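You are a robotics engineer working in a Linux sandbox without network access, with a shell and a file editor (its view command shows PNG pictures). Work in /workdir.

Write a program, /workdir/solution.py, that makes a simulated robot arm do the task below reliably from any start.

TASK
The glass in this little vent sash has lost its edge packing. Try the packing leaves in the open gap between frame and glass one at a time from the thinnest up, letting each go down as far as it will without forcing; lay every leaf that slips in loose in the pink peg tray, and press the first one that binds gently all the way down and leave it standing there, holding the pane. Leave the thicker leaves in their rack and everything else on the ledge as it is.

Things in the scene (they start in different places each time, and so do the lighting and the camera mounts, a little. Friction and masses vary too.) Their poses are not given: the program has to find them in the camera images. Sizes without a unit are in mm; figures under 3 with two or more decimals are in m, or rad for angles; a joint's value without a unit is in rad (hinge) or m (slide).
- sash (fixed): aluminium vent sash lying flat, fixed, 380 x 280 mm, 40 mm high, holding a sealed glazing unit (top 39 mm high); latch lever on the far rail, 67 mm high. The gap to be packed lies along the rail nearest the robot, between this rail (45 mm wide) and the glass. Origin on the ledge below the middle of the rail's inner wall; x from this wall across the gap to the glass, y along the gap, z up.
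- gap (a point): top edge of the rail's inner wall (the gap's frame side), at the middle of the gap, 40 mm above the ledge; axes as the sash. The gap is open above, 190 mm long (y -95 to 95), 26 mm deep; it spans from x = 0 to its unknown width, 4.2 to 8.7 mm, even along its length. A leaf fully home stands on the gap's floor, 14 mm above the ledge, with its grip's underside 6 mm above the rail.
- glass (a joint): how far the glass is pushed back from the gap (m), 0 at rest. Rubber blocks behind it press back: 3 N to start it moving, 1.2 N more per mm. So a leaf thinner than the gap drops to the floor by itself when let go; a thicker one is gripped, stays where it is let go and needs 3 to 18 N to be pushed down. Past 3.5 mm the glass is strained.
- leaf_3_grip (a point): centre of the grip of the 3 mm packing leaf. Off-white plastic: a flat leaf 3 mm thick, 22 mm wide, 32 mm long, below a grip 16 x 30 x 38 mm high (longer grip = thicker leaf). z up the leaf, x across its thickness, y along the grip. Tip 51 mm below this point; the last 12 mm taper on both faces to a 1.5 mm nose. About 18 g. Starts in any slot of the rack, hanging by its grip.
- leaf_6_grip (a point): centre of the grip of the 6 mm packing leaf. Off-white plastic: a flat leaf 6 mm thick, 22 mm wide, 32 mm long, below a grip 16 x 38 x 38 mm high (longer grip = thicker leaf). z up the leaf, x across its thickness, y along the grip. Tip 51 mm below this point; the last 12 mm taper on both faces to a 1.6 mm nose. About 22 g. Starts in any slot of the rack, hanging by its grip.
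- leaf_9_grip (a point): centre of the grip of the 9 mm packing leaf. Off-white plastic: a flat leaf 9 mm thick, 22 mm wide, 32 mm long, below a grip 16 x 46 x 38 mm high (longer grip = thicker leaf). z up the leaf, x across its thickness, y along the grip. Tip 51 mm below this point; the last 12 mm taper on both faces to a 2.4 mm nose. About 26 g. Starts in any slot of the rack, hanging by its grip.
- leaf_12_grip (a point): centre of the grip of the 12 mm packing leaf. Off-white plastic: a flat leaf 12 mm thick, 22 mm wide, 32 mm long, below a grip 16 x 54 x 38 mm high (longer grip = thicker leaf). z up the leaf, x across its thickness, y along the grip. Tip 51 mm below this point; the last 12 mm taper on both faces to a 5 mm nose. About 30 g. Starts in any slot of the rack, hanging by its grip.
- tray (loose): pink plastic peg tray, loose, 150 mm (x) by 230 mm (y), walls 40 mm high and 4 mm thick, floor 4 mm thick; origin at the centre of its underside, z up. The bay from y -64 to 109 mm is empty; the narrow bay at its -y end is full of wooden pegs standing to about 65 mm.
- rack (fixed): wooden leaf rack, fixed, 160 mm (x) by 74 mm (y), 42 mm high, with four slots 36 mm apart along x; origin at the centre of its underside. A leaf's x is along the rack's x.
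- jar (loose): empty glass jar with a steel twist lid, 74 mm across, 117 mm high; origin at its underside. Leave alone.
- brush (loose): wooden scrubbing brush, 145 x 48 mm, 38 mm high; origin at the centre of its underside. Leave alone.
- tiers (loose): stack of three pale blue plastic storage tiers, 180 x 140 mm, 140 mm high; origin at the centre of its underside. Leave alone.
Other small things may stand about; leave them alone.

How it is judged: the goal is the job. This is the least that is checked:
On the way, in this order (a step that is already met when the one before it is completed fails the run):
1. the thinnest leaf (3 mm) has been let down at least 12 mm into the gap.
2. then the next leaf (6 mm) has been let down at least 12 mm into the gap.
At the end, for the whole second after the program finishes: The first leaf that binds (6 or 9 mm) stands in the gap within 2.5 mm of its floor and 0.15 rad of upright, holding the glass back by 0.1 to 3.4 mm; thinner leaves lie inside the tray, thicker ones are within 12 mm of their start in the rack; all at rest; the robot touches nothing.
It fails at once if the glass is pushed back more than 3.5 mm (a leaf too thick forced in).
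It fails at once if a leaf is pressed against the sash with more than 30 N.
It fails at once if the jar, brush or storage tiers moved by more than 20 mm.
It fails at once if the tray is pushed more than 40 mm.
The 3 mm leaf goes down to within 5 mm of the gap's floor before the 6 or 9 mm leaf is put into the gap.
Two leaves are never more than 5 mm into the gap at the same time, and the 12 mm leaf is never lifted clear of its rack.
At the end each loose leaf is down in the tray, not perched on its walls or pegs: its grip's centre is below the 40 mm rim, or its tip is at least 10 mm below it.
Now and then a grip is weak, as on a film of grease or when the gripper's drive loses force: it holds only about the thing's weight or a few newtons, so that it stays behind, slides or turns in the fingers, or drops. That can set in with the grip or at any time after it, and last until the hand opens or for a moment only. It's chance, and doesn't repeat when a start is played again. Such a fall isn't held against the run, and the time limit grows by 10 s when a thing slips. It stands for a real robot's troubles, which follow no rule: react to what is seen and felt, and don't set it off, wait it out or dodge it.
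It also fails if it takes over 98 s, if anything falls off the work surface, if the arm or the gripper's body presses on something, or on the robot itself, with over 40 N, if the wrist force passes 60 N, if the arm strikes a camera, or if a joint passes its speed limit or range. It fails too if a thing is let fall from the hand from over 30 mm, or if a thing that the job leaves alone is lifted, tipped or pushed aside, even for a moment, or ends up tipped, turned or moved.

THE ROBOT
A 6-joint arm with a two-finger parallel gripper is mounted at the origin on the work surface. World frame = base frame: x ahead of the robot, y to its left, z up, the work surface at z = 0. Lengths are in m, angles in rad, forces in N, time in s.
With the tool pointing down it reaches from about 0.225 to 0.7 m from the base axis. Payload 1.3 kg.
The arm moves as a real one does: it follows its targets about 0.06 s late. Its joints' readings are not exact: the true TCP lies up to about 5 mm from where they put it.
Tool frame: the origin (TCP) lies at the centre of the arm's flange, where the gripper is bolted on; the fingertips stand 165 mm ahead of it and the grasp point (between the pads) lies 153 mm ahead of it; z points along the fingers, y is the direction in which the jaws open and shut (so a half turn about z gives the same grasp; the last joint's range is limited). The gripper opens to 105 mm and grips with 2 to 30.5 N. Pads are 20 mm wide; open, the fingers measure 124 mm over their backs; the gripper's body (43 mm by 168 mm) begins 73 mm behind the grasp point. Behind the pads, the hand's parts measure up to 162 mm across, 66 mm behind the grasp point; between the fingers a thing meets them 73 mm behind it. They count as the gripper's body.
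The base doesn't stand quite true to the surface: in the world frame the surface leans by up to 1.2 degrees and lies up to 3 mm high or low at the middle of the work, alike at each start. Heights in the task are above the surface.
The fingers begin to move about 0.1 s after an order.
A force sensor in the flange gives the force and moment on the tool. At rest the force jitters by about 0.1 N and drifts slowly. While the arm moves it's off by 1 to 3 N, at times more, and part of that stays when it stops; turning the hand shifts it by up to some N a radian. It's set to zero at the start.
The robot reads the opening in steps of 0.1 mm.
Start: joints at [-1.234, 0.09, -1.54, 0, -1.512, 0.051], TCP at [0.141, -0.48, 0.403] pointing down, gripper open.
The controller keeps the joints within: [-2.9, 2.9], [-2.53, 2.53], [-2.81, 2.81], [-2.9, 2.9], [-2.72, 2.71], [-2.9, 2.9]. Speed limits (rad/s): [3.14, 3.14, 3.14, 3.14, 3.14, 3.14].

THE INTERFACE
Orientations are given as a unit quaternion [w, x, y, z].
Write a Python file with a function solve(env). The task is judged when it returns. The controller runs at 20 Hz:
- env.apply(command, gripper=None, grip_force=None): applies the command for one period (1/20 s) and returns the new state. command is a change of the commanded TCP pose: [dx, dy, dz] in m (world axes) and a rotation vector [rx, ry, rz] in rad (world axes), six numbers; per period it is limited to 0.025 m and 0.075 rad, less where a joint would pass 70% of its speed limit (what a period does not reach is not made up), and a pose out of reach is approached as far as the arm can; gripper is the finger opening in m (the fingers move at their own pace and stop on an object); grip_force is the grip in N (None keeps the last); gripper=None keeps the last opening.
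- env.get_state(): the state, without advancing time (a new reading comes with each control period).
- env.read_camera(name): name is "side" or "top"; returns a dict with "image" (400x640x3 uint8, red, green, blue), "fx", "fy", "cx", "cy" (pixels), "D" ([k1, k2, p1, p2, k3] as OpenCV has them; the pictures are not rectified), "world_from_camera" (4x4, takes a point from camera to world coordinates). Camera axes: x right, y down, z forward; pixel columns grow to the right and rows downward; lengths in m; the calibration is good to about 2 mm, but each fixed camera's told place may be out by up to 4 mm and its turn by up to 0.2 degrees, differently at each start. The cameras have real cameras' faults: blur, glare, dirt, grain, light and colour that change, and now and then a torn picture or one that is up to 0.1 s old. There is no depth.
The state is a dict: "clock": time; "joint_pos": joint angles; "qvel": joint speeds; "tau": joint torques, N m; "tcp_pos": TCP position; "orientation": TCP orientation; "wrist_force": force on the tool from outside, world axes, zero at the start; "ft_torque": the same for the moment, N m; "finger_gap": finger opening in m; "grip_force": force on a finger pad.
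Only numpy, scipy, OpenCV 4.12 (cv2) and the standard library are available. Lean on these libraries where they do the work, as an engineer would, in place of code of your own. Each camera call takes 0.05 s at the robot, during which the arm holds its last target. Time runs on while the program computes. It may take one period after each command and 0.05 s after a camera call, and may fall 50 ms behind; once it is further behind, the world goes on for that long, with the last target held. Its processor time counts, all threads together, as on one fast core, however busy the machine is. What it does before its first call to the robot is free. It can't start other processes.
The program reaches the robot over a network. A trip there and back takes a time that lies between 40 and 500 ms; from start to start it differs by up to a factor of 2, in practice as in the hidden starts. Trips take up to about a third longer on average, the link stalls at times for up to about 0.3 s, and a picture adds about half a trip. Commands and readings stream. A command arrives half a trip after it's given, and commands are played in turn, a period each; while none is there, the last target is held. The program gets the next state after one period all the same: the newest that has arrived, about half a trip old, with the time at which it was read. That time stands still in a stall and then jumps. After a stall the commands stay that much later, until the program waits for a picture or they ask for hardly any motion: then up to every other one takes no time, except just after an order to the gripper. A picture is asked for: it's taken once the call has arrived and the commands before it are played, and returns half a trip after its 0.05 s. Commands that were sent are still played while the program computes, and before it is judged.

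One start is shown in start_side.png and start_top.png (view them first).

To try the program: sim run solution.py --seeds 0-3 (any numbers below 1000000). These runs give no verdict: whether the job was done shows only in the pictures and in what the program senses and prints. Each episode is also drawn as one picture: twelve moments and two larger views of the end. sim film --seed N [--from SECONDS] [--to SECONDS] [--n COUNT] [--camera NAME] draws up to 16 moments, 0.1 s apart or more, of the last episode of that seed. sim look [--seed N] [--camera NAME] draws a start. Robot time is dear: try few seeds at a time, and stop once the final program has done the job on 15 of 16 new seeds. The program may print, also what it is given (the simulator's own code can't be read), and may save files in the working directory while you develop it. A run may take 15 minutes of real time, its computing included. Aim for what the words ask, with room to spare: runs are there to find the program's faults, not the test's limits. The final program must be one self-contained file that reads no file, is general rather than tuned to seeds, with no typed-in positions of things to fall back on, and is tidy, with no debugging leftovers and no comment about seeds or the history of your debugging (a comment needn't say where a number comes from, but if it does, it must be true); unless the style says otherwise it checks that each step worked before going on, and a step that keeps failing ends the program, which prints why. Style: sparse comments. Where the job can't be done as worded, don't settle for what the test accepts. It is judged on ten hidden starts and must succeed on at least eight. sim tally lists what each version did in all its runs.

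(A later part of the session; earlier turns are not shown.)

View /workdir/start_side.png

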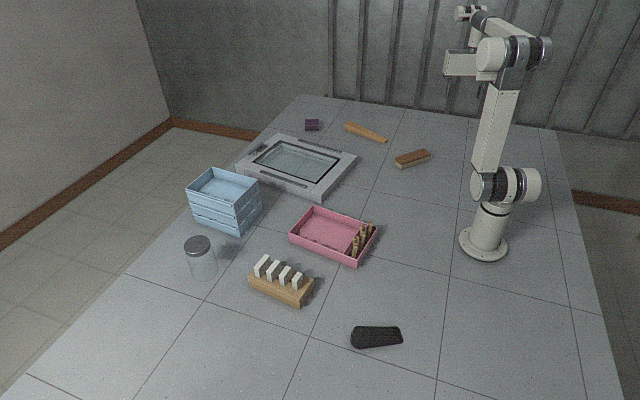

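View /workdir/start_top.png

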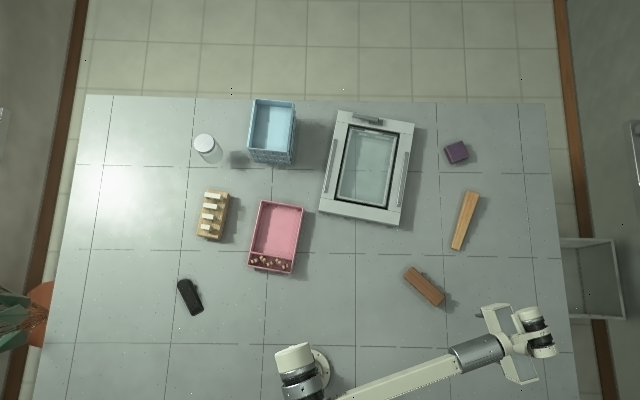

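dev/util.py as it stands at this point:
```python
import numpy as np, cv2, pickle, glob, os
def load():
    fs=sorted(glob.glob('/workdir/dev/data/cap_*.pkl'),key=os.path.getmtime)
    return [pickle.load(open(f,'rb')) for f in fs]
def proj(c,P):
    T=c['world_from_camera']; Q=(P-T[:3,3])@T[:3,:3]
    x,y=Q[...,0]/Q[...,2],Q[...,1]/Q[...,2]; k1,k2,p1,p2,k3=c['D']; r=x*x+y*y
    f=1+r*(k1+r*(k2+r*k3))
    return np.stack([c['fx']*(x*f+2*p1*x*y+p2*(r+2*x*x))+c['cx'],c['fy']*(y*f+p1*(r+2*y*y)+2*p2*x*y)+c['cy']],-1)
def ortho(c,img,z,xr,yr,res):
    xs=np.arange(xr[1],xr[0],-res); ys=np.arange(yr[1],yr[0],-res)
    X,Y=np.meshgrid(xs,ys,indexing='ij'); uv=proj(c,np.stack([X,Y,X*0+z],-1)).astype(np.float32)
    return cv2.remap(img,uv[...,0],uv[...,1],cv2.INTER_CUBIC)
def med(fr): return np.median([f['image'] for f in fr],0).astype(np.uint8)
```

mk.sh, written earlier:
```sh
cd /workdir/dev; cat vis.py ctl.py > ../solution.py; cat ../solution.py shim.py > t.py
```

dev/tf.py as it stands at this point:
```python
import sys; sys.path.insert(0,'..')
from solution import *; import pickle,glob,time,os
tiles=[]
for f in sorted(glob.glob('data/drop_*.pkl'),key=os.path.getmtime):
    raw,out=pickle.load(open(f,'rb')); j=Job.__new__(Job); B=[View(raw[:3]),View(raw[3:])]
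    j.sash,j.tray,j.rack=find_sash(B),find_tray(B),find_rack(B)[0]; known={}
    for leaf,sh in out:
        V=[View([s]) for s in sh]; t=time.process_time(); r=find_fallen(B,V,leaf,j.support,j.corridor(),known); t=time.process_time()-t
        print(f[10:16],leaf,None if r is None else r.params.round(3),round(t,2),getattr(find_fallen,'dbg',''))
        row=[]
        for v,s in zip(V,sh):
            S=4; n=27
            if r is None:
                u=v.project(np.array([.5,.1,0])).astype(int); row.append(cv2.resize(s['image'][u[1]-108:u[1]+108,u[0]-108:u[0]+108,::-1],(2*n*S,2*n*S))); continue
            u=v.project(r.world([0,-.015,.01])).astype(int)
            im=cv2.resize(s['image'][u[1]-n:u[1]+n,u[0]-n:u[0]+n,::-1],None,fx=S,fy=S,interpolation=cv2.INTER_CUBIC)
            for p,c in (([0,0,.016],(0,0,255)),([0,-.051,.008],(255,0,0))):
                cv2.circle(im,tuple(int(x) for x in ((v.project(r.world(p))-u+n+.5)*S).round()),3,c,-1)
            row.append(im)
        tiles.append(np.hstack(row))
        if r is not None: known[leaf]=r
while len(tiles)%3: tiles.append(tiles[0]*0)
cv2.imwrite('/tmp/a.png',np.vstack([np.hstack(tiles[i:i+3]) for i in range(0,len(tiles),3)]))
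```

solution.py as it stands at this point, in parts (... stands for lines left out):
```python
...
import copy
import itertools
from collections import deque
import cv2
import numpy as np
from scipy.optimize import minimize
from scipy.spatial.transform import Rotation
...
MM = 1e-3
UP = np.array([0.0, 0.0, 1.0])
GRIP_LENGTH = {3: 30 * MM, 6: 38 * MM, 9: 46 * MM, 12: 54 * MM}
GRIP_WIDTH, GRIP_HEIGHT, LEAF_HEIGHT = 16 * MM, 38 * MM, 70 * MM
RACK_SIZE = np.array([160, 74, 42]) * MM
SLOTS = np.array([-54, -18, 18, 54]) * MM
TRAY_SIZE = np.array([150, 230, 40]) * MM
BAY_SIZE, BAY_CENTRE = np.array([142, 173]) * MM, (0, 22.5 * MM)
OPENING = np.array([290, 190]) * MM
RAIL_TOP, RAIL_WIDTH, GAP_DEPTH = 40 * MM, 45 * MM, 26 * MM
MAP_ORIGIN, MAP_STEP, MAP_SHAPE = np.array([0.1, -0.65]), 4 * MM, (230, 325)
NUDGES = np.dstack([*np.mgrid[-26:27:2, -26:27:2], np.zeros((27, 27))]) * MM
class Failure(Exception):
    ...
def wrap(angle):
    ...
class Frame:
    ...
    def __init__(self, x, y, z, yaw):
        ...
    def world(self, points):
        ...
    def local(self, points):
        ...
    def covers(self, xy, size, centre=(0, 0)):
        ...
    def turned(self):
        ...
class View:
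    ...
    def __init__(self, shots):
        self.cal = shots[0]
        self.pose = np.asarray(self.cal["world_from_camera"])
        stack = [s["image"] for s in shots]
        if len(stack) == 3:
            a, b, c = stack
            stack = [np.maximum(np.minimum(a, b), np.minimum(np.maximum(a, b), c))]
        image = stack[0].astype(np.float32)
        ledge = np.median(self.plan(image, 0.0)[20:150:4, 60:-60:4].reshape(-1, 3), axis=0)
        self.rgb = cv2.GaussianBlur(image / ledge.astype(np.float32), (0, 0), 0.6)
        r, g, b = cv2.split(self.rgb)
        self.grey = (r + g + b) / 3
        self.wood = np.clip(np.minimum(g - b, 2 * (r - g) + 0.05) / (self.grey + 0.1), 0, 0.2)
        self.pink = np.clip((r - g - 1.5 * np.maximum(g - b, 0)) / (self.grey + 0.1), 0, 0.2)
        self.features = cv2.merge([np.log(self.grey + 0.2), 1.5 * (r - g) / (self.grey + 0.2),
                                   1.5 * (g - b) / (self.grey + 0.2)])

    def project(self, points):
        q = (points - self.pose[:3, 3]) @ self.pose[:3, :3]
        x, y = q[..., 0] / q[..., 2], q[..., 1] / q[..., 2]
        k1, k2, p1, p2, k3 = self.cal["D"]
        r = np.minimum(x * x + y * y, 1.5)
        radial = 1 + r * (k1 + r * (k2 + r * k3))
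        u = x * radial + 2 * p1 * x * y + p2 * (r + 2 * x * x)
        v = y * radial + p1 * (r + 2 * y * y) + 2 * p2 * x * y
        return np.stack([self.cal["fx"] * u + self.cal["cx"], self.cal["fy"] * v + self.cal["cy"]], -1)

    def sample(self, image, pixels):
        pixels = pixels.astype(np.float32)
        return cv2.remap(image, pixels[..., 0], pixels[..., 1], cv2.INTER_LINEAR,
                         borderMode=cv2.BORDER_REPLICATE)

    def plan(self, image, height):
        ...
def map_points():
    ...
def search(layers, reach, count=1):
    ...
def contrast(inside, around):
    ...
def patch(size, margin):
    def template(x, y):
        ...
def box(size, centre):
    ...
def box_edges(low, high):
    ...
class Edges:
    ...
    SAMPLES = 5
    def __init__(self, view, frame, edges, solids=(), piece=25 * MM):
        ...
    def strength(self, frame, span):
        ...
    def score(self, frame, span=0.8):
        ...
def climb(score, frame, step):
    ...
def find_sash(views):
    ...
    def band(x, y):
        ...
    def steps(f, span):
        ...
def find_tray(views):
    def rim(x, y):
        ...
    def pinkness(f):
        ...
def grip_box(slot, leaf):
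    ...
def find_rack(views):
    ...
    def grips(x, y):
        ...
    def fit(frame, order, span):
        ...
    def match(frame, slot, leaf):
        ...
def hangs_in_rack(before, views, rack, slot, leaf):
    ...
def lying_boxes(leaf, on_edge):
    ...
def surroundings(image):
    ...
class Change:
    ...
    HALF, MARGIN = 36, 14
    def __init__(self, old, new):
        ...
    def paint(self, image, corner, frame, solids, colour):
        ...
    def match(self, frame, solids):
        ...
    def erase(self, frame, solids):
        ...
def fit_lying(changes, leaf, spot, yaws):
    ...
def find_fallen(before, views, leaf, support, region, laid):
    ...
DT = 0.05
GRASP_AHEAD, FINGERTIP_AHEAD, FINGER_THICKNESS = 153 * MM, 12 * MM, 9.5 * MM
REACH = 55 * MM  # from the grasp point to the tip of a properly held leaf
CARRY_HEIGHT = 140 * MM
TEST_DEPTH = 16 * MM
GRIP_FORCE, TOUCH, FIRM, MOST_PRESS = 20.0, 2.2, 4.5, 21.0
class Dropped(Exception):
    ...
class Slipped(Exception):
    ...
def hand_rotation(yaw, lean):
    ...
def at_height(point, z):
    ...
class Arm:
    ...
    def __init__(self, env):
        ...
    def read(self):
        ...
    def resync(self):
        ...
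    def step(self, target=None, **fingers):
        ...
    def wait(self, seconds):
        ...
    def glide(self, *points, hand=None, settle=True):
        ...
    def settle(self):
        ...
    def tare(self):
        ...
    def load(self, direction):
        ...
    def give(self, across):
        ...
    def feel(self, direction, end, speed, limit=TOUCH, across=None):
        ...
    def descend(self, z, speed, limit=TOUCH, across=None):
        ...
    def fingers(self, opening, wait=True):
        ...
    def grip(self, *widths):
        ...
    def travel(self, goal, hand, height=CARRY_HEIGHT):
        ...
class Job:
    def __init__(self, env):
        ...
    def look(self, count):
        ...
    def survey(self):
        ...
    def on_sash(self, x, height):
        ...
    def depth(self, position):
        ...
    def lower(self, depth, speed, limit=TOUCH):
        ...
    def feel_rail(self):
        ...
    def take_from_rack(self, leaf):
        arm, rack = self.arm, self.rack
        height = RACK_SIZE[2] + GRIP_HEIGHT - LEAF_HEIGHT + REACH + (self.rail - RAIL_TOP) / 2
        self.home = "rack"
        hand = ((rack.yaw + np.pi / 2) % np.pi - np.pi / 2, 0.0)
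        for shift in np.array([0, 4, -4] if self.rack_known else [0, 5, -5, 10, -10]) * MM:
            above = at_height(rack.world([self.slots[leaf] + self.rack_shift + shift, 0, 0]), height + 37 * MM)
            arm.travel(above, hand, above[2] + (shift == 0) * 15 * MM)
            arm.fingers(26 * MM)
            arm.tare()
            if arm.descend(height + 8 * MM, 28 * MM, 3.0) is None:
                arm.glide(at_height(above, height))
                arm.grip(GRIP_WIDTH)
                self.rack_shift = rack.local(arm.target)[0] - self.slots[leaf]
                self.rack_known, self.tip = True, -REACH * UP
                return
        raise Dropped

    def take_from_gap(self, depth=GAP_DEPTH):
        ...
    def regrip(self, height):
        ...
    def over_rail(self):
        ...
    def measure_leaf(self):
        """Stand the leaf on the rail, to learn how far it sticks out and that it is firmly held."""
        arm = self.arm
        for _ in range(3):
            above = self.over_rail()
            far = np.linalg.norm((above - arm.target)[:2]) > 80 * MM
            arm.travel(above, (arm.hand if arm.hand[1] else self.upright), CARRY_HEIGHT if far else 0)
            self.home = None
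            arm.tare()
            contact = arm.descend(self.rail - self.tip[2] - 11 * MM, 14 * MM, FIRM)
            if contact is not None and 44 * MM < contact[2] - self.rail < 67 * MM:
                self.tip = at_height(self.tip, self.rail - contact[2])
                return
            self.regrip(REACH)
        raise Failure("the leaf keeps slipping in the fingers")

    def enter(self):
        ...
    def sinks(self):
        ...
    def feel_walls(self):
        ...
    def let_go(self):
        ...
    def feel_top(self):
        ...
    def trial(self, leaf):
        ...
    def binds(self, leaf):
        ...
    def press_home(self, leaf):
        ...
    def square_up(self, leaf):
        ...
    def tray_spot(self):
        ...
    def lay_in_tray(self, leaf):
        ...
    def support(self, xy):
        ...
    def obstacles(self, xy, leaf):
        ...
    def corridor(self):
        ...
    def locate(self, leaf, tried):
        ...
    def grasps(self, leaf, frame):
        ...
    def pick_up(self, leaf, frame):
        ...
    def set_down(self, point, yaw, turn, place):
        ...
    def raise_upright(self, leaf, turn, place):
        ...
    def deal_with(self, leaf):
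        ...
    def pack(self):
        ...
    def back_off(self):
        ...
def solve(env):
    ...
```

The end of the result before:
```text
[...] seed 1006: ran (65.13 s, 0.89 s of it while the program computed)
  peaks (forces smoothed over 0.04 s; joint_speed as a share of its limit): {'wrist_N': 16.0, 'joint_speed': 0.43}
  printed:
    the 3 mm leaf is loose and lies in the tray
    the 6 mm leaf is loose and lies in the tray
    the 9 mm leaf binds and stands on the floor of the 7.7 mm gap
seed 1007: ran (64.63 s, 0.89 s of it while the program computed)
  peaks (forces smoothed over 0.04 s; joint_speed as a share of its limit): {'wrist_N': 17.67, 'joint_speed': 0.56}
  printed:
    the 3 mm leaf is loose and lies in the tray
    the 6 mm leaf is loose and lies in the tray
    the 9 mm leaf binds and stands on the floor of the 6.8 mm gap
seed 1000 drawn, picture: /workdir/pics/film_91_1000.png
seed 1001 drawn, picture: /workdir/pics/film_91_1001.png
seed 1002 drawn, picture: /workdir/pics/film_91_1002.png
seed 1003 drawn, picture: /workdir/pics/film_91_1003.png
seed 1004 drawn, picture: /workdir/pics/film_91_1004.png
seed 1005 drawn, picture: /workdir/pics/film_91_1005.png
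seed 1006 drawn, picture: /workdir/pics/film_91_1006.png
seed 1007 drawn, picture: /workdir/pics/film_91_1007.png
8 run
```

```bash
cd /workdir/dev; cat > ends.py <<'E'
import cv2,sys,numpy as np,glob
t=[]
for s in sys.argv[1:]:
    im=cv2.imread(sorted(glob.glob(f'../pics/film_*_{s}.png'))[-1]); h=im.shape[0]
    c=cv2.resize(im[h-450+110:h-450+360,730:1010],None,fx=1.75,fy=1.75,interpolation=cv2.INTER_CUBIC); cv2.putText(c,s,(5,25),0,.8,(0,255,255),2); t.append(c)
cv2.imwrite('/tmp/a.png',np.vstack([np.hstack(t[i:i+4]) for i in range(0,len(t),4)]))
E
python3 ends.py 1000 1001 1002 1003 1004 1005 1006 1007; cp ../solution.py old_solution.py; python3 - <<'E'
s=open('vis.py').read()
a=s.index("        self.cal = shots[0]"); b=s.index("        ledge = np.median(")
s=s[:a]+'''        shot = shots[0]
        self.pose = np.asarray(shot["world_from_camera"])
        inverse = np.linalg.inv(self.pose)
        matrix = np.array([[shot["fx"], 0, shot["cx"]], [0, shot["fy"], shot["cy"]], [0, 0, 1]])
        self.calibration = cv2.Rodrigues(inverse[:3, :3])[0], inverse[:3, 3], matrix, np.asarray(shot["D"])
        image = np.median([s["image"] for s in shots], axis=0).astype(np.float32)
'''+s[b:]
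s=s.replace('''        ledge = np.median(self.plan(image, 0.0)[20:150:4, 60:-60:4].reshape(-1, 3), axis=0)
''','''        grid = map_points()[20:150:4, 60:-60:4]
        ledge = np.median(self.sample(image, self.project(np.dstack([grid, 0 * grid[..., 0]]))), axis=(0, 1))
''')
a=s.index("        q = (points - self.pose"); b=s.index("    def sample(")
s=s[:a]+'''        pixels, _ = cv2.projectPoints(points.reshape(-1, 3), *self.calibration)
        return pixels.reshape(*points.shape[:-1], 2)

'''+s[b:]
open('vis.py','w').write(s)
E
sh mk.sh; OMP_NUM_THREADS=1 python3 - <<'E'
from util import load
import sys,time; sys.path.insert(0,'..')
import solution as N, old_solution as O, numpy as np
T={N:0,O:0}; worst=0; D=load()
for d in D:
    r=[]
    for M in (N,O):
        t=time.process_time(); V=[M.View(d['top']),M.View(d['side'])]; k,o=M.find_rack(V); r.append((np.r_[M.find_sash(V).params,M.find_tray(V).params,k.params],list(o))); T[M]+=time.process_time()-t
    assert r[0][1]==r[1][1]; worst=max(worst,np.abs(r[0][0]-r[1][0]).max())
print(len(D),worst,T[N]/len(D),T[O]/len(D))
E
cp /tmp/a.png /tmp/ends.png; OMP_NUM_THREADS=1 python3 tf.py
```

View /tmp/ends.png

```text
56 0 0.9503458202142862 0.7837480351964274
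06f742 3 [0.462 0.298 0.041 1.524] 0.68 
9b6367 3 [ 0.543  0.219 -0.002  1.609] 0.52 
9b6367 6 [ 0.519 -0.105  0.038  3.01 ] 0.72 
9b6367 9 [ 4.940e-01  6.200e-02 -2.000e-03  3.342e+00] 0.58 
178686 3 [0.451 0.274 0.04  4.743] 0.69 
178686 6 [ 0.501 -0.225  0.037  5.856] 0.77 
178686 9 [ 4.900e-01 -2.800e-02 -1.000e-03  1.493e+00] 0.76 
1e39bd 3 [0.487 0.198 0.005 4.529] 0.51 
1e39bd 6 [ 0.535 -0.157  0.041  2.502] 0.75 
1e39bd 9 [0.503 0.079 0.006 2.319] 0.73 
51a51e 3 [ 5.310e-01  9.700e-02 -3.000e-03  3.357e+00] 0.54 
51a51e 6 [ 0.549 -0.083  0.035  3.431] 0.72 
51a51e 9 None 0.46 
a7e042 3 [ 0.611  0.435 -0.012  1.986] 0.55 
a7e042 6 [ 0.514 -0.171  0.04   2.909] 0.71 
a7e042 9 [0.543 0.274 0.006 5.307] 0.84
```

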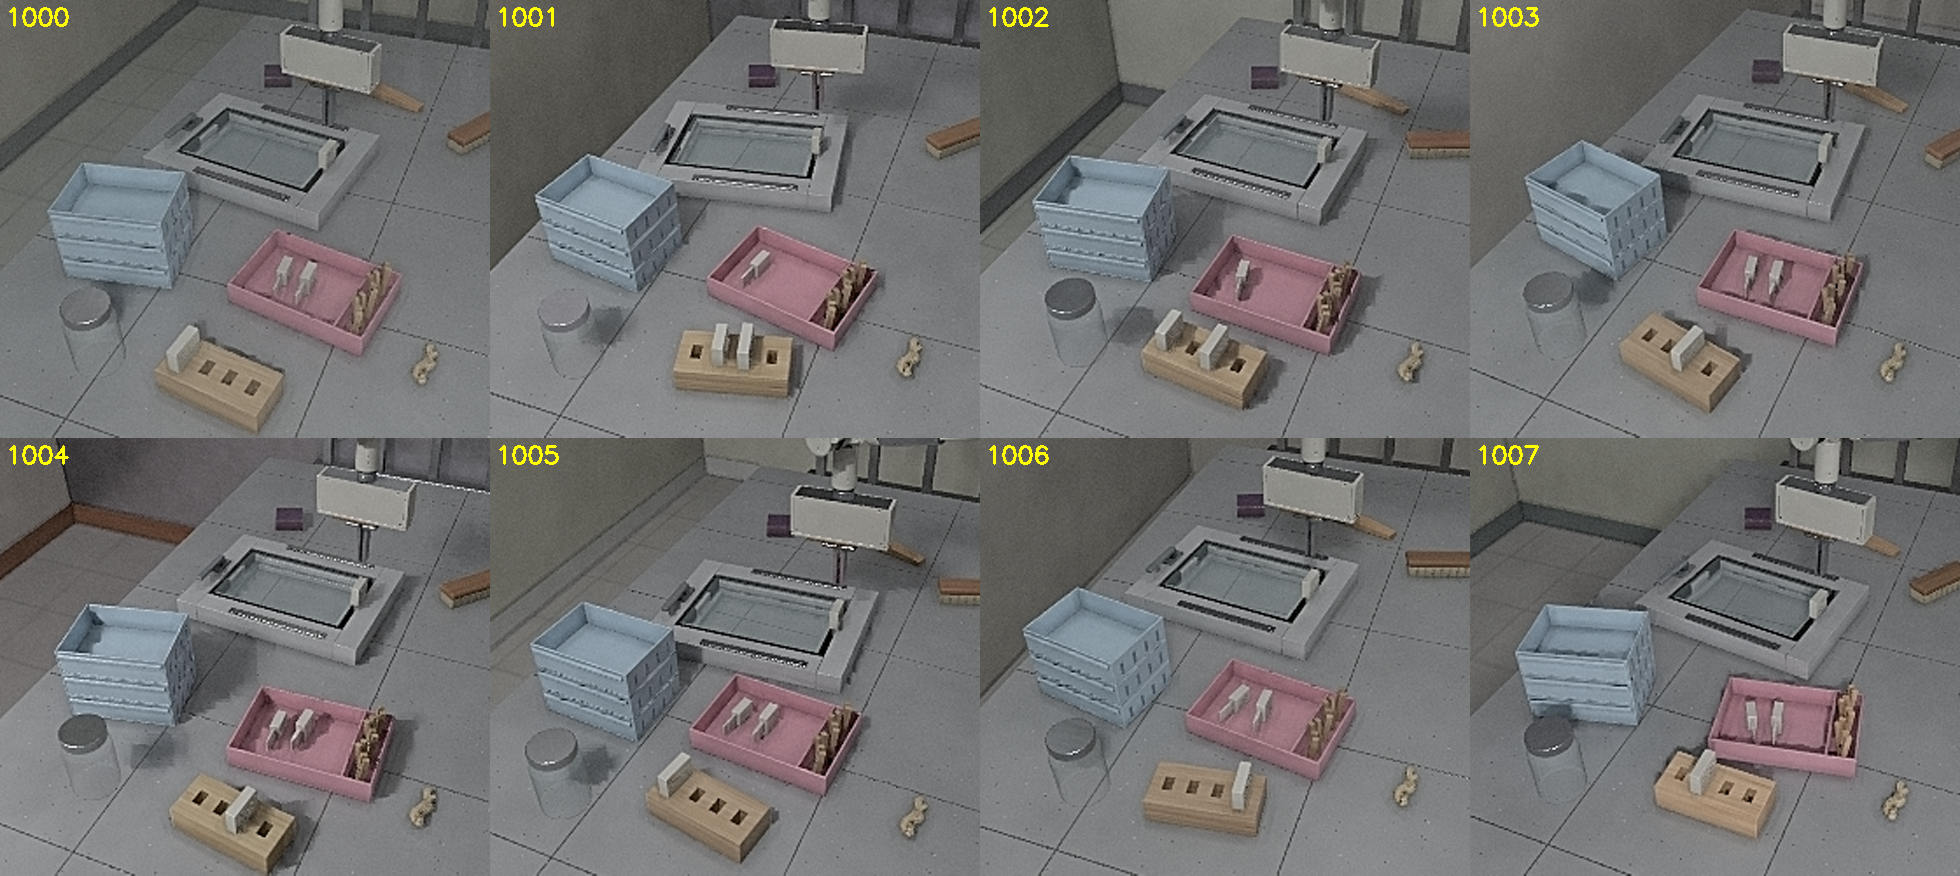

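```bash
cd /workdir/dev; python3 - <<'E'
s=open('ctl.py').read()
def rep(a,b):
    global s
    assert a in s,a
    s=s.replace(a,b)
rep('''                self.rack_known, self.tip = True, -REACH * UP
                return
''','''                self.rack_known, self.tip = True, -REACH * UP
                return
            print("a finger landed on a grip in the rack")
''')
rep('''                self.tip = at_height(self.tip, self.rail - contact[2])
''','''                self.tip = at_height(self.tip, self.rail - contact[2])
                if abs(self.tip[2] + REACH) > 4 * MM:
                    print(f"the leaf sits {abs(self.tip[2] + REACH) / MM:.0f} mm off in the fingers; allowing for it")
''')
open('ctl.py','w').write(s)
E
sh mk.sh; cd ..; awk 'length>120' solution.py; sim run solution.py --seeds 2000-2007 | grep -v drawn
```

```text
seed 2000: ran (64.21 s, 0.92 s of it while the program computed)
  peaks (forces smoothed over 0.04 s; joint_speed as a share of its limit): {'wrist_N': 13.74, 'joint_speed': 0.47}
  printed:
    the 3 mm leaf is loose and lies in the tray
    the 6 mm leaf is loose and lies in the tray
    the 9 mm leaf binds and stands on the floor of the 7.1 mm gap
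seed 2001: ran (72.26 s, 0.86 s of it while the program computed)
  peaks (forces smoothed over 0.04 s; joint_speed as a share of its limit): {'wrist_N': 17.42, 'joint_speed': 0.5}
  printed:
    the leaf sits 5 mm off in the fingers; allowing for it
    the 3 mm leaf is loose and lies in the tray
    the 6 mm leaf is not in the fingers
    the 6 mm leaf is loose and lies in the tray
    the 9 mm leaf binds and stands on the floor of the 6.1 mm gap
seed 2002: ran (74.72 s, 0.89 s of it while the program computed)
  peaks (forces smoothed over 0.04 s; joint_speed as a share of its limit): {'wrist_N': 16.75, 'joint_speed': 0.6}
  printed:
    the leaf sits 9 mm off in the fingers; allowing for it
    the 3 mm leaf is loose and lies in the tray
    the leaf slips in the fingers; gripping it again
    the leaf sits 7 mm off in the fingers; allowing for it
    the 6 mm leaf is loose and lies in the tray
    the 9 mm leaf binds and stands on the floor of the 7.4 mm gap
seed 2003: ran (63.84 s, 0.86 s of it while the program computed)
  peaks (forces smoothed over 0.04 s; joint_speed as a share of its limit): {'wrist_N': 17.06, 'joint_speed': 0.56}
  printed:
    the 3 mm leaf is loose and lies in the tray
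    the 6 mm leaf is loose and lies in the tray
    the 9 mm leaf binds and stands on the floor of the 8.5 mm gap
seed 2004: ran (67.63 s, 1.0 s of it while the program computed)
  peaks (forces smoothed over 0.04 s; joint_speed as a share of its limit): {'wrist_N': 14.28, 'joint_speed': 0.39}
  printed:
    the 3 mm leaf is loose and lies in the tray
    the 6 mm leaf is loose and lies in the tray
    the 9 mm leaf binds and stands on the floor of the 6.9 mm gap
seed 2005: ran (48.83 s, 0.91 s of it while the program computed)
  peaks (forces smoothed over 0.04 s; joint_speed as a share of its limit): {'wrist_N': 14.48, 'joint_speed': 0.46}
  printed:
    the 3 mm leaf is loose and lies in the tray
    the leaf sits 8 mm off in the fingers; allowing for it
    the 6 mm leaf binds and stands on the floor of the 4.2 mm gap
seed 2006: ran (46.9 s, 0.89 s of it while the program computed)
  peaks (forces smoothed over 0.04 s; joint_speed as a share of its limit): {'wrist_N': 14.05, 'joint_speed': 0.54}
  printed:
    the 3 mm leaf is loose and lies in the tray
    the 6 mm leaf binds and stands on the floor of the 5.3 mm gap
seed 2007: ran (51.12 s, 0.99 s of it while the program computed)
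  peaks (forces smoothed over 0.04 s; joint_speed as a share of its limit): {'wrist_N': 14.85, 'joint_speed': 0.58}
  printed:
    the leaf sits 8 mm off in the fingers; allowing for it
    the 3 mm leaf is loose and lies in the tray
    the 6 mm leaf is not in the fingers
    the 6 mm leaf binds and stands on the floor of the 5.5 mm gap
8 run
```

```bash
cd /workdir; sim run solution.py --seeds 2008-2015 | grep -v drawn; cd dev; python3 ends.py $(seq 2000 2015); cd ..; sim tally | tail -8
```

View /tmp/a.png

```text
seed 2008: ran (49.56 s, 0.85 s of it while the program computed)
  peaks (forces smoothed over 0.04 s; joint_speed as a share of its limit): {'wrist_N': 17.61, 'joint_speed': 0.57}
  printed:
    the 3 mm leaf is loose and lies in the tray
    the 6 mm leaf binds and stands on the floor of the 5.3 mm gap
seed 2009: ran (47.43 s, 0.85 s of it while the program computed)
  peaks (forces smoothed over 0.04 s; joint_speed as a share of its limit): {'wrist_N': 22.22, 'joint_speed': 0.53}
  printed:
    the 3 mm leaf is loose and lies in the tray
    the 6 mm leaf binds and stands on the floor of the 5.6 mm gap
seed 2010: ran (65.04 s, 0.88 s of it while the program computed)
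  peaks (forces smoothed over 0.04 s; joint_speed as a share of its limit): {'wrist_N': 16.95, 'joint_speed': 0.62}
  printed:
    the 3 mm leaf is loose and lies in the tray
    the 6 mm leaf is loose and lies in the tray
    the 9 mm leaf binds and stands on the floor of the 8.1 mm gap
seed 2011: ran (65.32 s, 0.91 s of it while the program computed)
  peaks (forces smoothed over 0.04 s; joint_speed as a share of its limit): {'wrist_N': 16.79, 'joint_speed': 0.55}
  printed:
    the 3 mm leaf is loose and lies in the tray
    the 6 mm leaf is loose and lies in the tray
    the 9 mm leaf binds and stands on the floor of the 7.0 mm gap
seed 2012: ran (63.58 s, 0.88 s of it while the program computed)
  peaks (forces smoothed over 0.04 s; joint_speed as a share of its limit): {'wrist_N': 13.9, 'joint_speed': 0.6}
  printed:
    the 3 mm leaf is loose and lies in the tray
    the 6 mm leaf is loose and lies in the tray
    the 9 mm leaf binds and stands on the floor of the 7.8 mm gap
seed 2013: ran (68.04 s, 0.78 s of it while the program computed)
  peaks (forces smoothed over 0.04 s; joint_speed as a share of its limit): {'wrist_N': 16.26, 'joint_speed': 0.55}
  printed:
    the 3 mm leaf is loose and lies in the tray
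    the 6 mm leaf is loose and lies in the tray
    the 9 mm leaf is not in the fingers
    the 9 mm leaf binds and stands on the floor of the 7.9 mm gap
seed 2014: ran (71.74 s, 0.92 s of it while the program computed)
  peaks (forces smoothed over 0.04 s; joint_speed as a share of its limit): {'wrist_N': 17.76, 'joint_speed': 0.38}
  printed:
    the leaf sits 8 mm off in the fingers; allowing for it
    the 3 mm leaf is loose and lies in the tray
    the 6 mm leaf is not in the fingers
    the 6 mm leaf is loose and lies in the tray
    the 9 mm leaf binds and stands on the floor of the 7.7 mm gap
seed 2015: ran (46.89 s, 0.88 s of it while the program computed)
  peaks (forces smoothed over 0.04 s; joint_speed as a share of its limit): {'wrist_N': 13.78, 'joint_speed': 0.48}
  printed:
    the 3 mm leaf is loose and lies in the tray
    the 6 mm leaf binds and stands on the floor of the 4.8 mm gap
8 run
version 10, dev/t.py: 6 runs, on seeds 20-25; peak wrist force 19 N, highest fall 3 mm, largest shift of a thing to be left alone 0 mm
version 11, dev/ti.py: 1 runs, on seeds 25; peak wrist force 15 N, highest fall 29 mm, largest shift of a thing to be left alone 0 mm
version 12, dev/ti.py: 1 runs, on seeds 3; peak wrist force 19 N, highest fall 66 mm, largest shift of a thing to be left alone 0 mm
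version 13, dev/ti.py: 1 runs, on seeds 5; peak wrist force 18 N, highest fall 58 mm, largest shift of a thing to be left alone 0 mm
version 14, dev/ti.py: 1 runs, on seeds 1; peak wrist force 19 N, highest fall 1 mm, largest shift of a thing to be left alone 0 mm
version 15, dev/ti.py: 1 runs, on seeds 5; peak wrist force 15 N, highest fall 0 mm, largest shift of a thing to be left alone 0 mm
version 16, solution.py: 8 runs, on seeds 1000-1007; peak wrist force 19 N, highest fall 7 mm, largest shift of a thing to be left alone 0 mm
version 17, solution.py as it stands: 16 runs, on seeds 2000-2015; peak wrist force 22 N, highest fall 4 mm, largest shift of a thing to be left alone 0 mm
```

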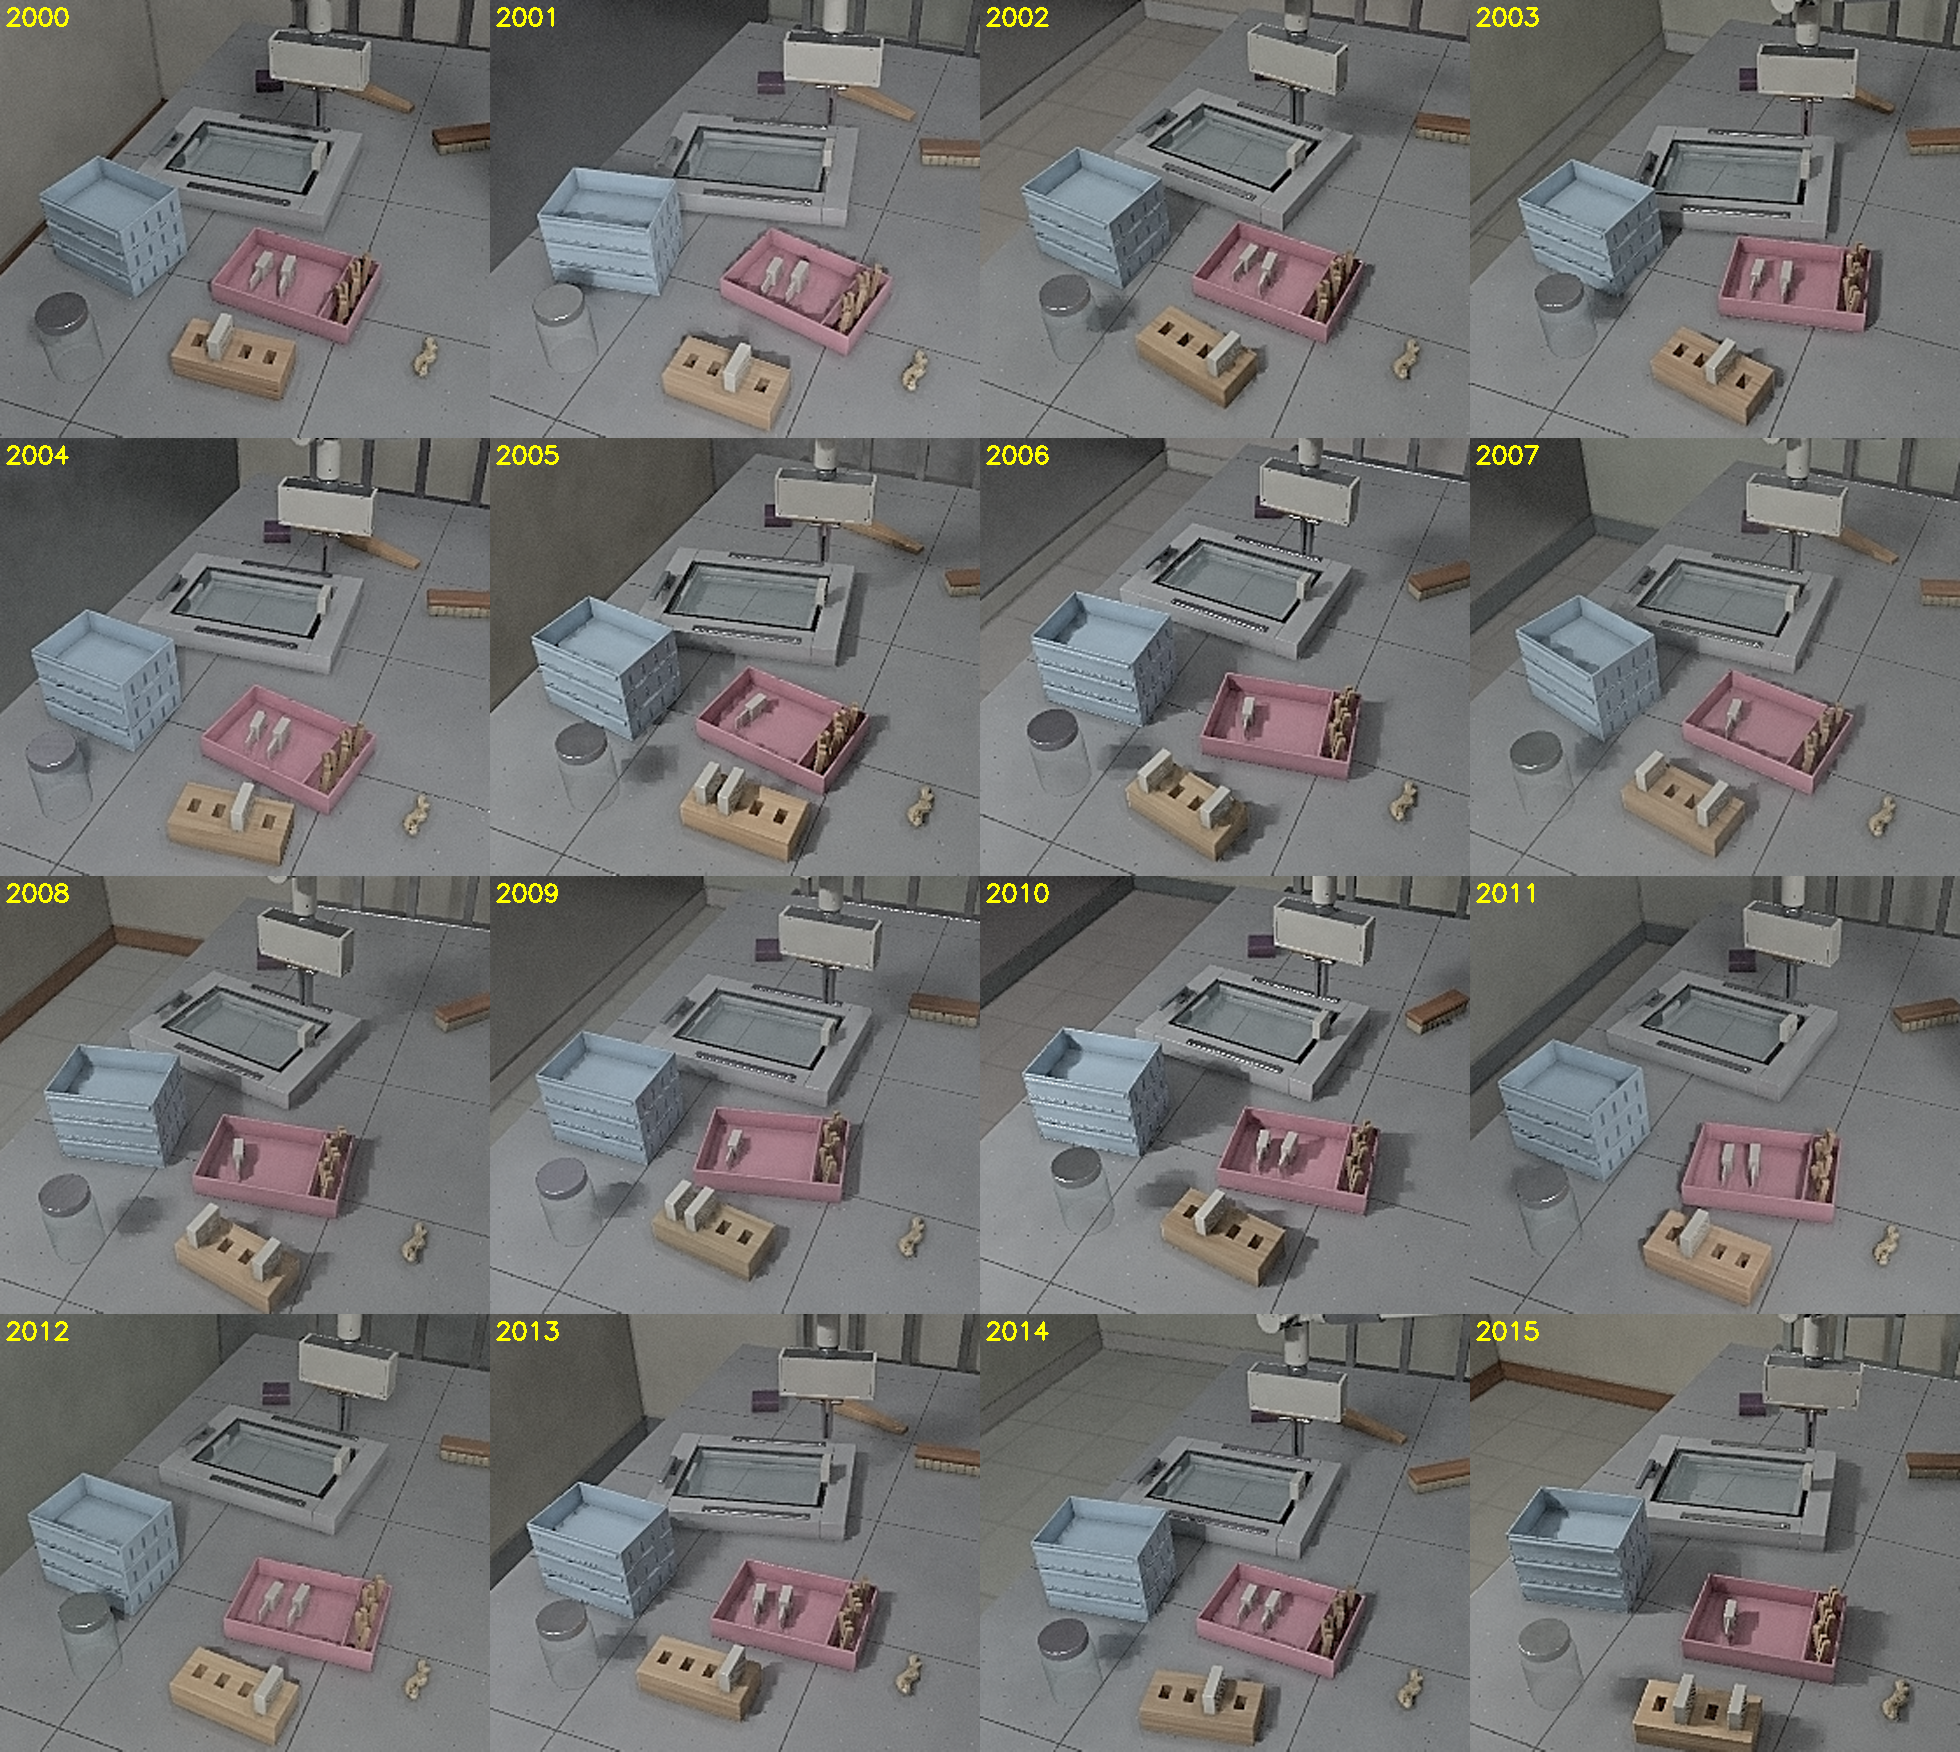

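```bash
cd /workdir && python3 -m py_compile solution.py && wc -l solution.py && grep -nE "^(import|from) |open\(|seed" solution.py; sim tally | tail -40
```

```text
1004 solution.py
2:import copy
3:import itertools
4:from collections import deque
6:import cv2
7:import numpy as np
8:from scipy.optimize import minimize
9:from scipy.spatial.transform import Rotation
versions 1-5: 63 runs
version 6, dev/ti.py: 1 runs, on seeds 3; peak wrist force 17 N, highest fall 28 mm, largest shift of a thing to be left alone 0 mm
version 7, dev/drops.py: 6 runs, on seeds 6-11; peak wrist force 17 N, highest fall 85 mm, largest shift of a thing to be left alone 1 mm
version 8, dev/ti.py: 1 runs, on seeds 9; peak wrist force 15 N, highest fall 34 mm, largest shift of a thing to be left alone 0 mm
version 9, dev/ti.py: 1 runs, on seeds 8; peak wrist force 30 N, highest fall 50 mm, largest shift of a thing to be left alone 20 mm
version 10, dev/t.py: 6 runs, on seeds 20-25; peak wrist force 19 N, highest fall 3 mm, largest shift of a thing to be left alone 0 mm
version 11, dev/ti.py: 1 runs, on seeds 25; peak wrist force 15 N, highest fall 29 mm, largest shift of a thing to be left alone 0 mm
version 12, dev/ti.py: 1 runs, on seeds 3; peak wrist force 19 N, highest fall 66 mm, largest shift of a thing to be left alone 0 mm
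version 13, dev/ti.py: 1 runs, on seeds 5; peak wrist force 18 N, highest fall 58 mm, largest shift of a thing to be left alone 0 mm
version 14, dev/ti.py: 1 runs, on seeds 1; peak wrist force 19 N, highest fall 1 mm, largest shift of a thing to be left alone 0 mm
version 15, dev/ti.py: 1 runs, on seeds 5; peak wrist force 15 N, highest fall 0 mm, largest shift of a thing to be left alone 0 mm
version 16, solution.py: 8 runs, on seeds 1000-1007; peak wrist force 19 N, highest fall 7 mm, largest shift of a thing to be left alone 0 mm
version 17, solution.py as it stands: 16 runs, on seeds 2000-2015; peak wrist force 22 N, highest fall 4 mm, largest shift of a thing to be left alone 0 mm
```

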